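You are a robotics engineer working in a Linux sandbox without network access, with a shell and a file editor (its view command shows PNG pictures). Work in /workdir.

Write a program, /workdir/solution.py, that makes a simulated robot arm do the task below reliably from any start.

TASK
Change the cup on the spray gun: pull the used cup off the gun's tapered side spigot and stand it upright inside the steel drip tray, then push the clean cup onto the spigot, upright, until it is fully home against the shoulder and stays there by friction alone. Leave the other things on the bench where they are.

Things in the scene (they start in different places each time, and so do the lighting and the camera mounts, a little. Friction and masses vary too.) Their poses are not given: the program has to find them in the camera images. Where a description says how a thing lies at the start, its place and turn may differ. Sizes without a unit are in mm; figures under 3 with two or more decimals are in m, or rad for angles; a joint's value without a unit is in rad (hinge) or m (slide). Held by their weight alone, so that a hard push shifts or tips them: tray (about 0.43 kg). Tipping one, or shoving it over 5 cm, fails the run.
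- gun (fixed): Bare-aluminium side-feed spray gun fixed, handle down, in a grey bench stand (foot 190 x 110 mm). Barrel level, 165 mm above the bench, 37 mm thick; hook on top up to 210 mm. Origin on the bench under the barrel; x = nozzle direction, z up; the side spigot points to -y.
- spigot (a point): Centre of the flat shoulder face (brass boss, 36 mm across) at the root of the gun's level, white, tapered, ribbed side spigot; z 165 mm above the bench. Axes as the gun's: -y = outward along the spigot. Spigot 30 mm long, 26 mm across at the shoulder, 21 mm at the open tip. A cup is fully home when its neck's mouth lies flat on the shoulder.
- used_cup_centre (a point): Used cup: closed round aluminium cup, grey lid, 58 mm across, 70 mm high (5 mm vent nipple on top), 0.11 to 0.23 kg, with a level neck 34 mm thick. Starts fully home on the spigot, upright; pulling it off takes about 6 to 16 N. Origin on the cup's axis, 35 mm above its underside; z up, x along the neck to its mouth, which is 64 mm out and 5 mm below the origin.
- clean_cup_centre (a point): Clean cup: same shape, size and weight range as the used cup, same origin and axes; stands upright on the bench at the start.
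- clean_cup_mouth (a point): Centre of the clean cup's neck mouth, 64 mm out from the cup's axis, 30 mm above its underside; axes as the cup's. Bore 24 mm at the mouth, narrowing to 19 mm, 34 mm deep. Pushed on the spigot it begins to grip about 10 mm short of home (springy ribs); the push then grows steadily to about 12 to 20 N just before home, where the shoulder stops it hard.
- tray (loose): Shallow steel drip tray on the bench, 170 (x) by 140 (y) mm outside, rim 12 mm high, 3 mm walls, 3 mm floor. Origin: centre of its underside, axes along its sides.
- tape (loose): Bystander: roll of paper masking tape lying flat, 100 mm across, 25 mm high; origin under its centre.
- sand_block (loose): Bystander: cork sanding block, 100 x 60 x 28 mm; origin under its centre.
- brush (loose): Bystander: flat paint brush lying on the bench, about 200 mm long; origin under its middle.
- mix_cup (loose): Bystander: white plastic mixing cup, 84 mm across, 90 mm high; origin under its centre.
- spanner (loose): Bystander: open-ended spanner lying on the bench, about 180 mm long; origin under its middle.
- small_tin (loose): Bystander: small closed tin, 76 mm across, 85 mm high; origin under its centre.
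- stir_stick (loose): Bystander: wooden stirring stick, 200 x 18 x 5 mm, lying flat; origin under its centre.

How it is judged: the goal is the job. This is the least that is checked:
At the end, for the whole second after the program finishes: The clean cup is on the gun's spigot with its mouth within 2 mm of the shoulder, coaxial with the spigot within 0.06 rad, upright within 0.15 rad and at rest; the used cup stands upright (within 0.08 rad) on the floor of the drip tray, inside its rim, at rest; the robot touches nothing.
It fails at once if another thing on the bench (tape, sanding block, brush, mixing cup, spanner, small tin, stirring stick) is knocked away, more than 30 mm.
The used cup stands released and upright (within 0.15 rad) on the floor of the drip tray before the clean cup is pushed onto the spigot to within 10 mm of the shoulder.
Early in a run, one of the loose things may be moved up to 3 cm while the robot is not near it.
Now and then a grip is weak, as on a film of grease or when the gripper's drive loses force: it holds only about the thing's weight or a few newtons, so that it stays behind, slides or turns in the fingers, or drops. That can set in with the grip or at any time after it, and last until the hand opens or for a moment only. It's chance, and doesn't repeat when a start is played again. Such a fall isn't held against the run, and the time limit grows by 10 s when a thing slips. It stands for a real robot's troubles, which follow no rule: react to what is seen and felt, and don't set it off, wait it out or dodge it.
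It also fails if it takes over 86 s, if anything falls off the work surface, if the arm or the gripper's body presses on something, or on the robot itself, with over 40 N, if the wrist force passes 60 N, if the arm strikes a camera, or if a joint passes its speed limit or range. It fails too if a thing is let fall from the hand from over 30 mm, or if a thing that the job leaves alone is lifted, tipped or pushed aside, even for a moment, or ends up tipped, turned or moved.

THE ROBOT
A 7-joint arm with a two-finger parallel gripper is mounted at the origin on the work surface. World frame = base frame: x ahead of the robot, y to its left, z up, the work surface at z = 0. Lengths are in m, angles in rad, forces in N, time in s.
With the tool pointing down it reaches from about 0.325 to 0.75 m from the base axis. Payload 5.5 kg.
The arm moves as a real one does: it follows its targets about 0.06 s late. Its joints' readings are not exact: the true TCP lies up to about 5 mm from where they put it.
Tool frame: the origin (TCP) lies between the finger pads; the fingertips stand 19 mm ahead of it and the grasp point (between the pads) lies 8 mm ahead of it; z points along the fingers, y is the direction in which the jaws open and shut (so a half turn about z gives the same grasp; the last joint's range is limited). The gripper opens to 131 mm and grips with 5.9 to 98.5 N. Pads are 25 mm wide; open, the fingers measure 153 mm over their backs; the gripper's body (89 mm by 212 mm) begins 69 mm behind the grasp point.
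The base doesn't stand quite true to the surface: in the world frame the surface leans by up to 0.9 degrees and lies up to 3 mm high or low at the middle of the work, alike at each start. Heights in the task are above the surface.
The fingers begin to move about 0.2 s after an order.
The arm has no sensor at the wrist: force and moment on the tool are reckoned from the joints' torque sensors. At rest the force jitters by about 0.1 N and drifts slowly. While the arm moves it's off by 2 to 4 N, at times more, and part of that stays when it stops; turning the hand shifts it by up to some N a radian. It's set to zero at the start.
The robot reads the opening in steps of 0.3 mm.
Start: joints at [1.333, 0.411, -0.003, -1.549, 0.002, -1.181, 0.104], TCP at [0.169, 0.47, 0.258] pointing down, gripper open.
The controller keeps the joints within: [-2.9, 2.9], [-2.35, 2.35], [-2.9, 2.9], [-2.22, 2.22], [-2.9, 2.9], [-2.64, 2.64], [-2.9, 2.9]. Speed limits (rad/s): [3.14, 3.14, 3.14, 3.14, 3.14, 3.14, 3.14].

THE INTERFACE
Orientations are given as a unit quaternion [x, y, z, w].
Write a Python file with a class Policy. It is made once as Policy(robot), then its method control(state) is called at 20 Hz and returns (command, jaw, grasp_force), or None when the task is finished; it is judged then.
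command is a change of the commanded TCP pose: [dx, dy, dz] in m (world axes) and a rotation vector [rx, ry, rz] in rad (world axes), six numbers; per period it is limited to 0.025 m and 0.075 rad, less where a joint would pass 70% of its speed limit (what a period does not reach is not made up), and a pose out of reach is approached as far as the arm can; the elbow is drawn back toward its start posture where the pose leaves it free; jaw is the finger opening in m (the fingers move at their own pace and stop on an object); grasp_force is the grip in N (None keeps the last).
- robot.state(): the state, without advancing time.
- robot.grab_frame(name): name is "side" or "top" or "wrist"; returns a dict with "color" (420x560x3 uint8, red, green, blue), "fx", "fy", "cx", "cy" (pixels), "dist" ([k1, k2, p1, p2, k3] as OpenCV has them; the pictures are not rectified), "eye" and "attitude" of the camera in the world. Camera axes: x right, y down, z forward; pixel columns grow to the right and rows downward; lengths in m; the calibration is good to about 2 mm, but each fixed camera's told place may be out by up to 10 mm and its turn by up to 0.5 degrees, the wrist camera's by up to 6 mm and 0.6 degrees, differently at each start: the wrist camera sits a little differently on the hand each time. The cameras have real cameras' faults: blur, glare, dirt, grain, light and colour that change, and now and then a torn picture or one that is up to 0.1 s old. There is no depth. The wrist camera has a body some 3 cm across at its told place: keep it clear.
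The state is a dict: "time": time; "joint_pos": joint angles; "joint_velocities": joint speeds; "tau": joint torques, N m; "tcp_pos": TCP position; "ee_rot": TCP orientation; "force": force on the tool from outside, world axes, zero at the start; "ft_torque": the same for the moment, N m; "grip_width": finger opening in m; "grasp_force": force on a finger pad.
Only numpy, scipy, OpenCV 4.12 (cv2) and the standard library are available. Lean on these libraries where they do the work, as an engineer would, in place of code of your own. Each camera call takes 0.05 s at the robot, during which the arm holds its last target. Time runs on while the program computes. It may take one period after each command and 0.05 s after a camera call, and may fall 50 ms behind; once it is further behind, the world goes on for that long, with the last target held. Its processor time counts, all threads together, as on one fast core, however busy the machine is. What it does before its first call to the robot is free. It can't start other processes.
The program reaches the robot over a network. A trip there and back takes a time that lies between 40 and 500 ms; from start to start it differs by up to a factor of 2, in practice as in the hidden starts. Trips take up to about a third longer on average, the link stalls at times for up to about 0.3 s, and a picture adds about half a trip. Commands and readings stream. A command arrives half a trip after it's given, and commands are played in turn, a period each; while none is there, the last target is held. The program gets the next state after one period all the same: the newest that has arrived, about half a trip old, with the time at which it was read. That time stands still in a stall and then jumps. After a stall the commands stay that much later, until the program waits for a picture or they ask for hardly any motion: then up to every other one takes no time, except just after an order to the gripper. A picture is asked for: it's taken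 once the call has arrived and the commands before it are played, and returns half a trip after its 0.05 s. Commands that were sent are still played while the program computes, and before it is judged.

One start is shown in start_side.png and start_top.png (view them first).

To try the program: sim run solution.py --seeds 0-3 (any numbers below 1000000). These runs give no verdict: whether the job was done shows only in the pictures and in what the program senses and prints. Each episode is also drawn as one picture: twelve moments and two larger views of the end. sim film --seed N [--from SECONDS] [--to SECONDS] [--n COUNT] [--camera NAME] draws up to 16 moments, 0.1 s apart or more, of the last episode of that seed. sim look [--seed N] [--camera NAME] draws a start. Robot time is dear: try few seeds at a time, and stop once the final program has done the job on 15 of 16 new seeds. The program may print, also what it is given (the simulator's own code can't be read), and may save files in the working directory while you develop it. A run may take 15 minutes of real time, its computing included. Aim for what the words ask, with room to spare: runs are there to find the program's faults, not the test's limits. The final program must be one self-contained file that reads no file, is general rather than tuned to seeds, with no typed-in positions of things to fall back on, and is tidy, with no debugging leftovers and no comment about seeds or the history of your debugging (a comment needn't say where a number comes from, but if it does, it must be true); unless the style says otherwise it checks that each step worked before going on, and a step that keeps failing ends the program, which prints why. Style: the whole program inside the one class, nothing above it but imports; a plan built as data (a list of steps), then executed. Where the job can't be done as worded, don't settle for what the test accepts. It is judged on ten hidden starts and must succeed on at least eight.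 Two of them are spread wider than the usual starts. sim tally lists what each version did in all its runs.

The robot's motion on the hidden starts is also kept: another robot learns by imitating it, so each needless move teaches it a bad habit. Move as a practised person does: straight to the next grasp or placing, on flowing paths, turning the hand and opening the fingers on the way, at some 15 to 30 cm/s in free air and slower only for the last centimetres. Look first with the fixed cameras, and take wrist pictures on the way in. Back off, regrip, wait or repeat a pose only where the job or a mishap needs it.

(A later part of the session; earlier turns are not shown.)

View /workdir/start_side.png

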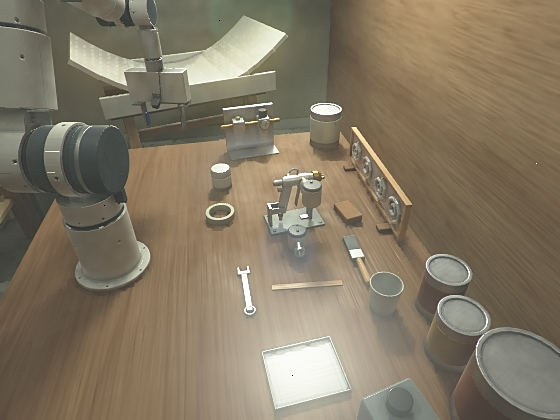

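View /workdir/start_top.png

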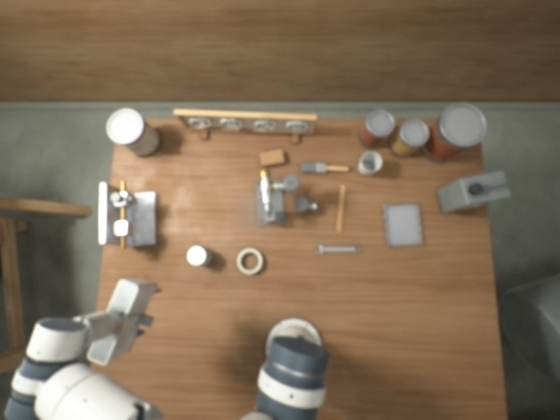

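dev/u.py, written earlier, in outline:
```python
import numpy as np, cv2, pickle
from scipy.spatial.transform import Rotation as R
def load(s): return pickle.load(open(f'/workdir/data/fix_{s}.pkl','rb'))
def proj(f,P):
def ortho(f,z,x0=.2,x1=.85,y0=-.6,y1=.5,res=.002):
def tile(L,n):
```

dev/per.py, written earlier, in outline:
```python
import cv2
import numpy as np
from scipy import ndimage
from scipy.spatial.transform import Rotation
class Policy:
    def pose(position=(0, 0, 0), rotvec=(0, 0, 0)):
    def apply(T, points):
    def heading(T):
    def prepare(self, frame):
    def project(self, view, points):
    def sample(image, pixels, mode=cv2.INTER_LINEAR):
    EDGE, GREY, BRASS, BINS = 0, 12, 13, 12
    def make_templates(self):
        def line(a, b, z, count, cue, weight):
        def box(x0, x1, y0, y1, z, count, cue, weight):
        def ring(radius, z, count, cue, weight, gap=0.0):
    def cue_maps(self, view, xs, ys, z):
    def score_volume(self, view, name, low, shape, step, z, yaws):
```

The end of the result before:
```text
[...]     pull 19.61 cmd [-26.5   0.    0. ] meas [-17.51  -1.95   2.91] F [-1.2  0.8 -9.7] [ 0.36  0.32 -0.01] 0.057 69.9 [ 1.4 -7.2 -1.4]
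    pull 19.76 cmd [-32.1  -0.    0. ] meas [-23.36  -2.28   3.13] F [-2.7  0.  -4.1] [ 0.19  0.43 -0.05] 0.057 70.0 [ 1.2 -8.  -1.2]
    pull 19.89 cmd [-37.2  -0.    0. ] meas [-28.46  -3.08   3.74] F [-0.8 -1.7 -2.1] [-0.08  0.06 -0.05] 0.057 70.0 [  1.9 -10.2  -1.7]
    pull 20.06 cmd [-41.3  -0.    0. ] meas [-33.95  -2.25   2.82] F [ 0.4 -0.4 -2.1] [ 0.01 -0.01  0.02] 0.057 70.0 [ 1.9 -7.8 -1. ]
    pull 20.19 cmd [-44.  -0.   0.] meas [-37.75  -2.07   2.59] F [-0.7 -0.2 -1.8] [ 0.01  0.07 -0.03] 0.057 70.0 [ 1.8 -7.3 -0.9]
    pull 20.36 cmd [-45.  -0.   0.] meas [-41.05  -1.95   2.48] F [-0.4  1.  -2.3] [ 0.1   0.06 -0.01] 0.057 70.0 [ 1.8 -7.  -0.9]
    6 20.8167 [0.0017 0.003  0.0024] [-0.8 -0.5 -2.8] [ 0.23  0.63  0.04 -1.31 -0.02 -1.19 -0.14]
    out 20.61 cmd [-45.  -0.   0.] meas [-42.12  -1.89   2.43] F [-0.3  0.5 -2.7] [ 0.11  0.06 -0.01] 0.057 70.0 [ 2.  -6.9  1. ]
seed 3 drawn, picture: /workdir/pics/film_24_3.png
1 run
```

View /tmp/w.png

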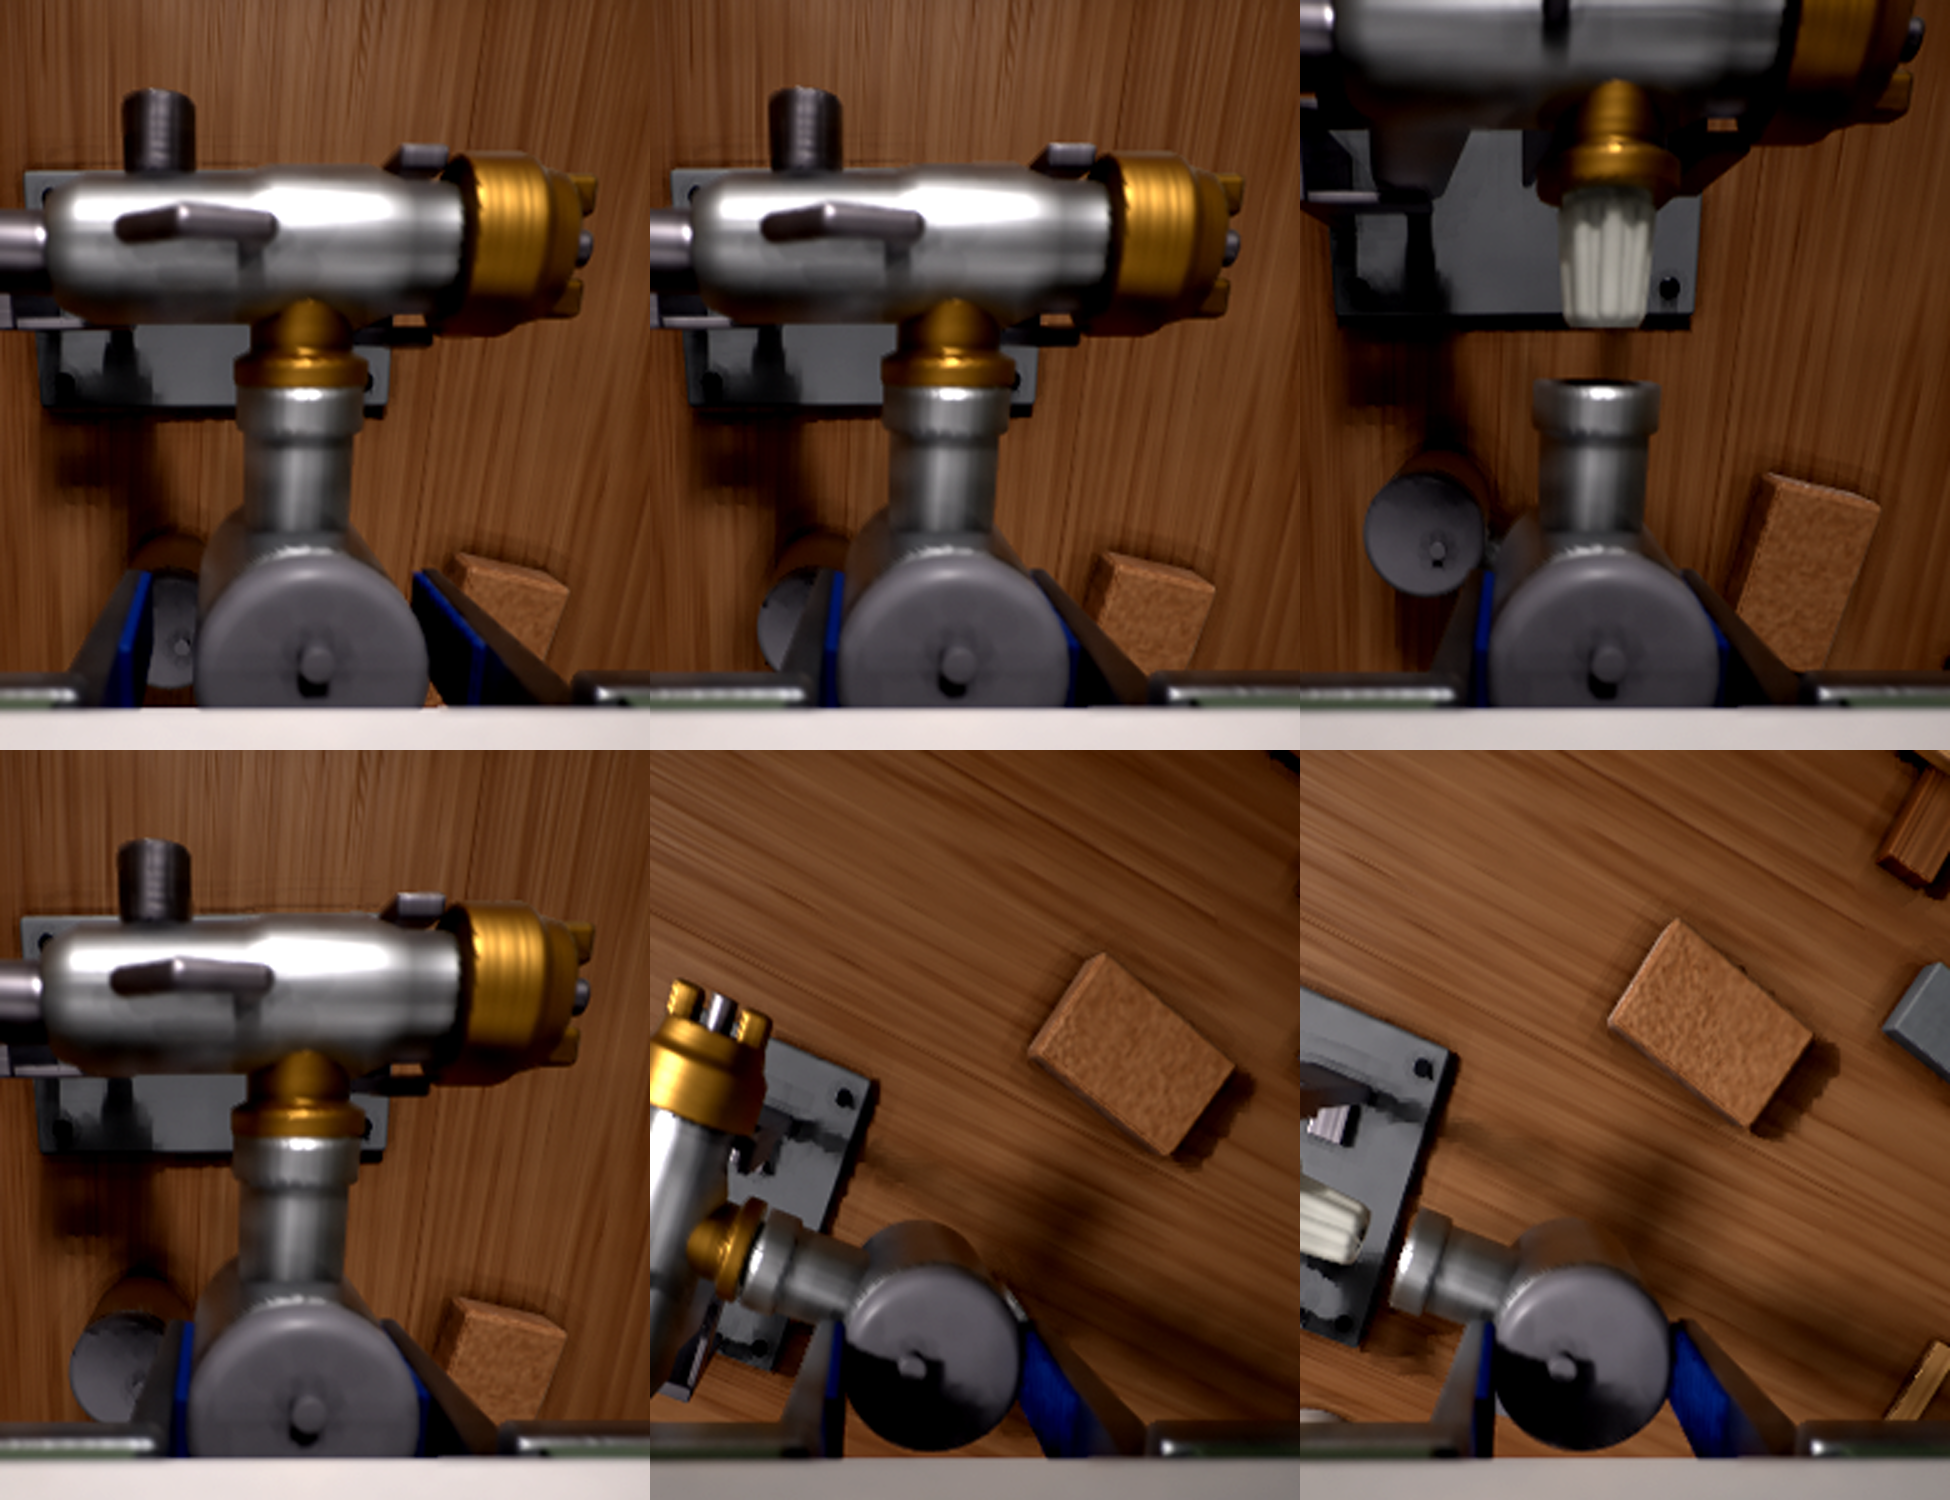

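```bash
cd /workdir/dev; python3 -c "
from u import *
out=[]
for s in range(8):
    d=load(s); f=d['wrist']; st=d['state']; k=4
    im=cv2.resize((255*(f['color'][215:295,150:390+70,::-1]/255)**.6).astype(np.uint8),None,fx=3,fy=3,interpolation=cv2.INTER_CUBIC)
    Rt=R.from_quat(st['ee_rot'])
    print(Rt.inv().apply(np.array(f['eye'])-st['tcp_pos']).round(5),(Rt.inv()*R.from_quat(f['attitude'])).as_rotvec().round(4))
    for sg in(-1,1):
      for x in(-.0125,.0125):
        for z in (.019,0,-.02,-.04):
          for y in (.0655,.0765):
            p=(proj(f,Rt.apply([x,sg*y,z])+st['tcp_pos'])-(150,215)+.5)*3-.5
            cv2.circle(im,tuple(np.round(p).astype(int)),1,(0,255,0) if y<.07 else (0,0,255),-1)
    out.append(im)
cv2.imwrite('/tmp/w.png',tile(out,2))
F,L=pickle.load(open('../data/survey2.pkl','rb'))
for f in F:
    st=f['state'];Rt=R.from_quat(st['ee_rot'])
    print(Rt.inv().apply(np.array(f['eye'])-st['tcp_pos']).round(5),(Rt.inv()*R.from_quat(f['attitude'])).as_rotvec().round(4))
"
```

View /tmp/w.png

```text
[ 0.08049 -0.02136 -0.1642 ] [-0.2135 -0.2128  1.5611]
[ 0.08049 -0.02136 -0.16422] [-0.2135 -0.2129  1.5612]
[ 0.08047 -0.02131 -0.16422] [-0.2135 -0.2129  1.5612]
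[ 0.08048 -0.02134 -0.16421] [-0.2135 -0.2128  1.5612]
[ 0.08048 -0.02135 -0.16421] [-0.2135 -0.2129  1.5612]
[ 0.0805  -0.02133 -0.16423] [-0.2135 -0.2128  1.5612]
[ 0.08048 -0.02138 -0.1642 ] [-0.2135 -0.2129  1.5611]
[ 0.0805  -0.02138 -0.16424] [-0.2135 -0.2128  1.5611]
[ 0.08082 -0.02165 -0.16423] [-0.2134 -0.2128  1.561 ]
[ 0.08057 -0.02143 -0.16426] [-0.2129 -0.2128  1.5611]
[ 0.08051 -0.02141 -0.16417] [-0.2136 -0.2129  1.561 ]
[ 0.08044 -0.02138 -0.16414] [-0.2135 -0.213   1.5611]
[ 0.08051 -0.02141 -0.16415] [-0.2135 -0.2129  1.5611]
[ 0.08053 -0.02159 -0.16396] [-0.2137 -0.2132  1.5611]
[ 0.08052 -0.02154 -0.16413] [-0.2136 -0.2128  1.5605]
```

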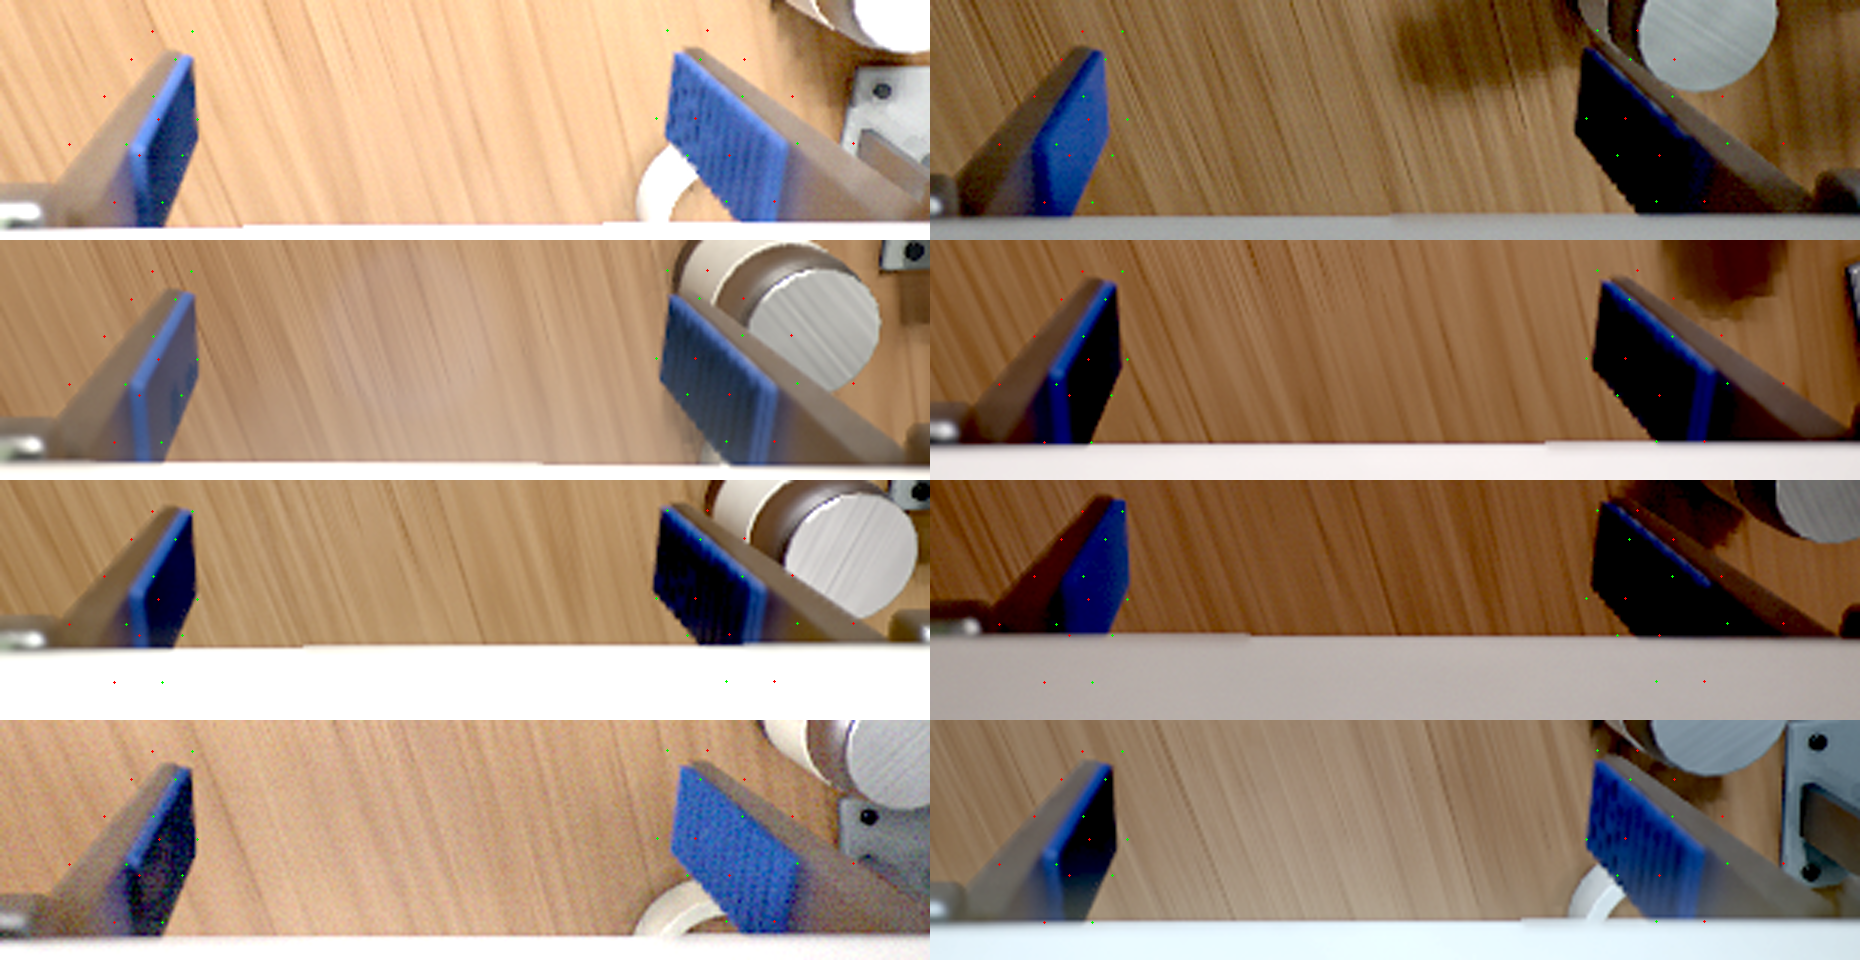

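```bash
cd /workdir/dev; cat >> per.py <<'E'

    # ------------------------------------------------------------ fine fit
    def make_models(self):
        """Round parts as (end, other end, radius, other radius, ends that show as edges) and straight edges, in mm."""
        cup = [((0, 0, 30.5), (0, 0, 37), 29, 29, (1, 1)),
               ((0, 0, -29), (0, 0, 30.5), 28.5, 28.5, (0, 0)),
               ((24, 0, 0), (52, 0, 0), 15, 15, (0, 0)),
               ((52, 0, 0), (64, 0, 0), 17, 17, (1, 1))]
        gun = [((64, 0, 0), (71, 0, 0), 18, 18, (1, 1)),
               ((75, 0, 0), (84, 0, 0), 12, 12, (0, 0)),
               ((99, -25, 0), (99, 14, 0), 18.5, 18.5, (0, 0)),
               ((99, 18, 0), (99, 60, 0), 16.5, 16.5, (0, 0)),
               ((99, 68, 0), (99, 95, 0), 9.5, 9.5, (0, 1)),
               ((99, -41, 0), (99, -57, 0), 20.5, 20.5, (1, 1)),
               ((116, 39, 0), (131, 39, 0), 9, 9, (0, 1))]
        spigot = [((34, 0, 0), (64, 0, 0), 10.5, 13, (1, 1))]
        tray = [((-85, -70, 12), (85, -70, 12)), ((-85, 70, 12), (85, 70, 12)), ((-85, -70, 12), (-85, 70, 12)), ((85, -70, 12), (85, 70, 12))]
        pads = []
        for y in (-65.5, 65.5):
            pads += [((-9, y, 19), (9, y, 19)), ((-10.5, y, 16), (-12.5, y, -12)), ((10.5, y*1.04, 16), (12.5, y*1.04, -18))]
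        return {"cup": (cup, []), "gun": (gun + cup, []), "bare gun": (gun + spigot, []), "tray": ([], tray), "pads": ([], pads)}

    @staticmethod
    def hidden(solids, points, eye):
        """Which points (mm) have one of the round parts between them and the eye."""
        rays = eye - points
        rays /= np.linalg.norm(rays, axis=1, keepdims=True)
        steps = np.geomspace(1.5, 130, 22)
        covered = np.zeros(len(points), bool)
        for a, b, ra, rb, _ in solids:
            axis = np.subtract(b, a)
            length = np.linalg.norm(axis)
            start = points - a
            along = ((start @ axis)[:, None] + (rays @ axis)[:, None] * steps) / length
            square = (start ** 2).sum(1)[:, None] + 2 * (start * rays).sum(1)[:, None] * steps + steps ** 2
            radius = ra + (rb - ra) * along / length - 0.1
            covered |= ((along > 0) & (along < length) & (square - along ** 2 < radius ** 2)).any(1)
        return covered

    def outline(self, name, T, view):
        """Visible outline of a model as points and tangents in its own frame."""
        solids, edges = self.models[name]
        eye = 1000 * self.apply(np.linalg.inv(T), view["pose"][:3, 3])
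        lines = [np.array(edge, float) for edge in edges]
        points, tangents = [], []
        for a, b, ra, rb, ends in solids:
            axis = np.subtract(b, a) / np.linalg.norm(np.subtract(b, a))
            front = eye - a - axis * ((eye - a) @ axis)
            distance = np.linalg.norm(front)
            basis = np.array([front, np.cross(axis, front)]) / distance
            if distance > 1.5 * ra:
                for sign in (-1, 1):
                    out = np.array([ra / distance, sign * np.sqrt(1 - (ra / distance) ** 2)]) @ basis
                    lines.append(np.array([a + ra * out, b + rb * out]))
            for centre, radius, shown in zip((a, b), (ra, rb), ends):
                if shown:
                    angles = np.linspace(0, 2 * np.pi, int(3 * radius), endpoint=False)
                    points.append(centre + radius * np.c_[np.cos(angles), np.sin(angles)] @ basis)
                    tangents.append(np.c_[-np.sin(angles), np.cos(angles)] @ basis)
        for a, b in lines:
            length = np.linalg.norm(b - a)
            count = int(np.clip(length / 2, 3, 25))
            points.append(np.linspace(a, b, 2 * count + 1)[1::2])
            tangents.append(np.tile((b - a) / length, (count, 1)))
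        self.part = np.concatenate([[i]*len(p) for i,p in enumerate(points)])
        points, tangents = np.vstack(points), np.vstack(tangents)
        seen = ~self.hidden(solids, points, eye)
        pixels = self.project(view, self.apply(T, points / 1000))
        seen &= self.sample(view["clear"], pixels[None], cv2.INTER_NEAREST)[0] > 0
        self.part=self.part[seen]
        return points[seen] / 1000, tangents[seen]

    def edge_offsets(self, view, pixels, normals, reach):
        """For each outline pixel, how far along its normal the picture's edge lies, and how clear that edge is."""
        steps = np.arange(-reach - 1, reach + 1.01, 0.5)
        line = pixels[:, None] + steps[:, None] * normals[:, None]
        gx, gy = (self.sample(g, line, cv2.INTER_CUBIC) for g in view["slopes"])
        nx, ny = normals.T[:, :, None, None].astype(np.float32)
        across, along = (((gx * a + gy * b) ** 2).sum(2) for a, b in ((nx, ny), (ny, -nx)))
        level = self.sample(view["level"], pixels[None])[0][:, None]
        clarity = (across / (across + 4 * along + level ** 2))[:, 1:-1]
        slope = np.sqrt(across)
        before, here, after = slope[:, :-2], slope[:, 1:-1], slope[:, 2:]
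        clarity = clarity * ((here > before) & (here >= after))
        offsets = steps[1:-1] + 0.25 * (after - before) / np.maximum(2 * here - before - after, 1e-6)
        best = (clarity * np.sqrt(here) * np.exp(-(steps[1:-1] / reach) ** 2)).argmax(1)
        index = np.arange(len(pixels)), best
        return np.clip(offsets[index], -reach - 1, reach + 1), clarity[index]

    def fit(self, name, guess, views, spread, reaches=(6, 4, 2.5, 1.5)):
        """Move a model from a guess until its outline lies on the pictures' edges."""
        spread = np.asarray(spread, float)
        change = np.zeros(6)
        for reach in reaches:
            T = guess @ self.pose(change[:3], change[3:])
            rows = []
            self.dbg=[]
            for view in views:
                points, tangents = self.outline(name, T, view)
                if not len(points): continue
                moves = [tangents] + [np.tile(e, (len(points), 1)) for e in np.eye(3)] + [np.cross(e, points) for e in np.eye(3)]
                pixels = self.project(view, self.apply(T, points))
                flows = (self.project(view, self.apply(T, points + 1e-5 * np.array(moves))) - pixels) / 1e-5
                normals = flows[0][:, ::-1] * (1, -1) / np.linalg.norm(flows[0], axis=1, keepdims=True)
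                rows.append(np.column_stack([(flows[1:] * normals).sum(2).T, *self.edge_offsets(view, pixels, normals, reach)]))
                self.dbg.append((view,pixels,normals,rows[-1][:,6],rows[-1][:,7],self.part))
            rows = np.vstack(rows)
            jacobian, clarity = rows[:, :6], rows[:, 7]
            wanted = rows[:, 6] + jacobian @ change
            for tolerance in np.geomspace(reach, reach / 3, 6):
                weight = clarity / (1 + ((wanted - jacobian @ change) / tolerance) ** 2) ** 1.5
                scaled = jacobian * spread
                change = spread * np.linalg.solve(scaled.T * weight @ scaled + np.eye(6), scaled.T @ (weight * wanted))
        match = np.mean(clarity * np.exp(-(wanted - jacobian @ change) ** 2))
        return guess @ self.pose(change[:3], change[3:]), match

    def prep2(self, f):
        red, green, blue = cv2.split(cv2.GaussianBlur(f["color"].astype(np.float32), (0, 0), 0.6))
        mixed = cv2.merge([green, 1.5 * (red - blue), green - 0.5 * (red + blue)])
        f["slopes"] = [cv2.Sobel(mixed, cv2.CV_32F, *d, scale=1 / 8) for d in ((1, 0), (0, 1))]
        f["level"] = 1.5 + 0.03 * cv2.blur(green, (7, 7))
        f["clear"] = np.zeros(green.shape, np.uint8); f["clear"][3:280 if f['fx']<240 else -3, 3:-3] = 1
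        return self.prepare(f)
E
cat >> u.py <<'E'
def show(d,size=640,box=None):
    v,px,n,off,cl=d[:5]
    c=(px.min(0)+px.max(0))/2; h=(px.max(0)-px.min(0)).max()/2+10; k=size/(2*h)
    M=np.array([[k,0,size/2-k*c[0]],[0,k,size/2-k*c[1]]])
    im=cv2.warpAffine((255*(v['color'][...,::-1]/255.)**.7).astype(np.uint8),M,(size,size),flags=cv2.INTER_CUBIC)
    f=lambda p:tuple(np.round(M@np.r_[p,1]).astype(int).tolist())
    for p,nn,o,w in zip(px,n,off,cl):
        if w>.3: cv2.line(im,f(p),f(p+nn*o),(0,0,255),1)
        cv2.circle(im,f(p),1,(0,255,0) if w>.3 else (255,100,0),-1)
    return im
E
cat > t2.py <<'E'
from u import *
import time
from per import Policy
P=Policy(); P.models=P.make_models()
F=pickle.load(open('../data/survey.pkl','rb'))[0]; G=pickle.load(open('../data/survey2.pkl','rb'))[0]
S=P.pose((.583,.1425,.165),(0,0,np.pi/2+.04)); out=[]
sp=[.01]*3+[0,0,.2]
for f,n,T in [(F[1],'gun',S),(F[5],'gun',S),(F[6],'gun',S),(G[2],'gun',S),(G[3],'bare gun',S),(G[6],'bare gun',S),(G[3],'cup',S@P.pose((-.044,0,0))),(G[6],'cup',S@P.pose((-.044,0,0))),(F[4],'cup',S)]:
    v=P.prep2(f); t=time.time(); T,m=P.fit(n,T,[v],sp); print(n,(T[:3,3]*1e3).round(1),P.heading(T).round(3),m.round(2),time.time()-t); out.append(show(P.dbg[0]))
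cv2.imwrite('/tmp/w.png',tile(out,3))
E
python3 t2.py
```

View /tmp/w.png

```text
gun [585.  143.8 163.6] 1.652 0.35 0.020328044891357422
gun [583.8 147.7 169.8] 1.642 0.36 0.019054651260375977
gun [583.6 144.2 162.8] 1.648 0.35 0.01966071128845215
gun [582.7 145.3 161.3] 1.598 0.34 0.01954817771911621
bare gun [585.1 145.8 160.1] 1.617 0.33 0.012781381607055664
bare gun [581.2 147.8 160.4] 1.638 0.28 0.013902902603149414
cup [583.5 102.  169.3] 1.586 0.54 0.008756637573242188
cup [587.1 100.4 172.5] 1.629 0.49 0.008857011795043945
cup [583.6 146.1 170.1] 1.605 0.67 0.008680105209350586
```

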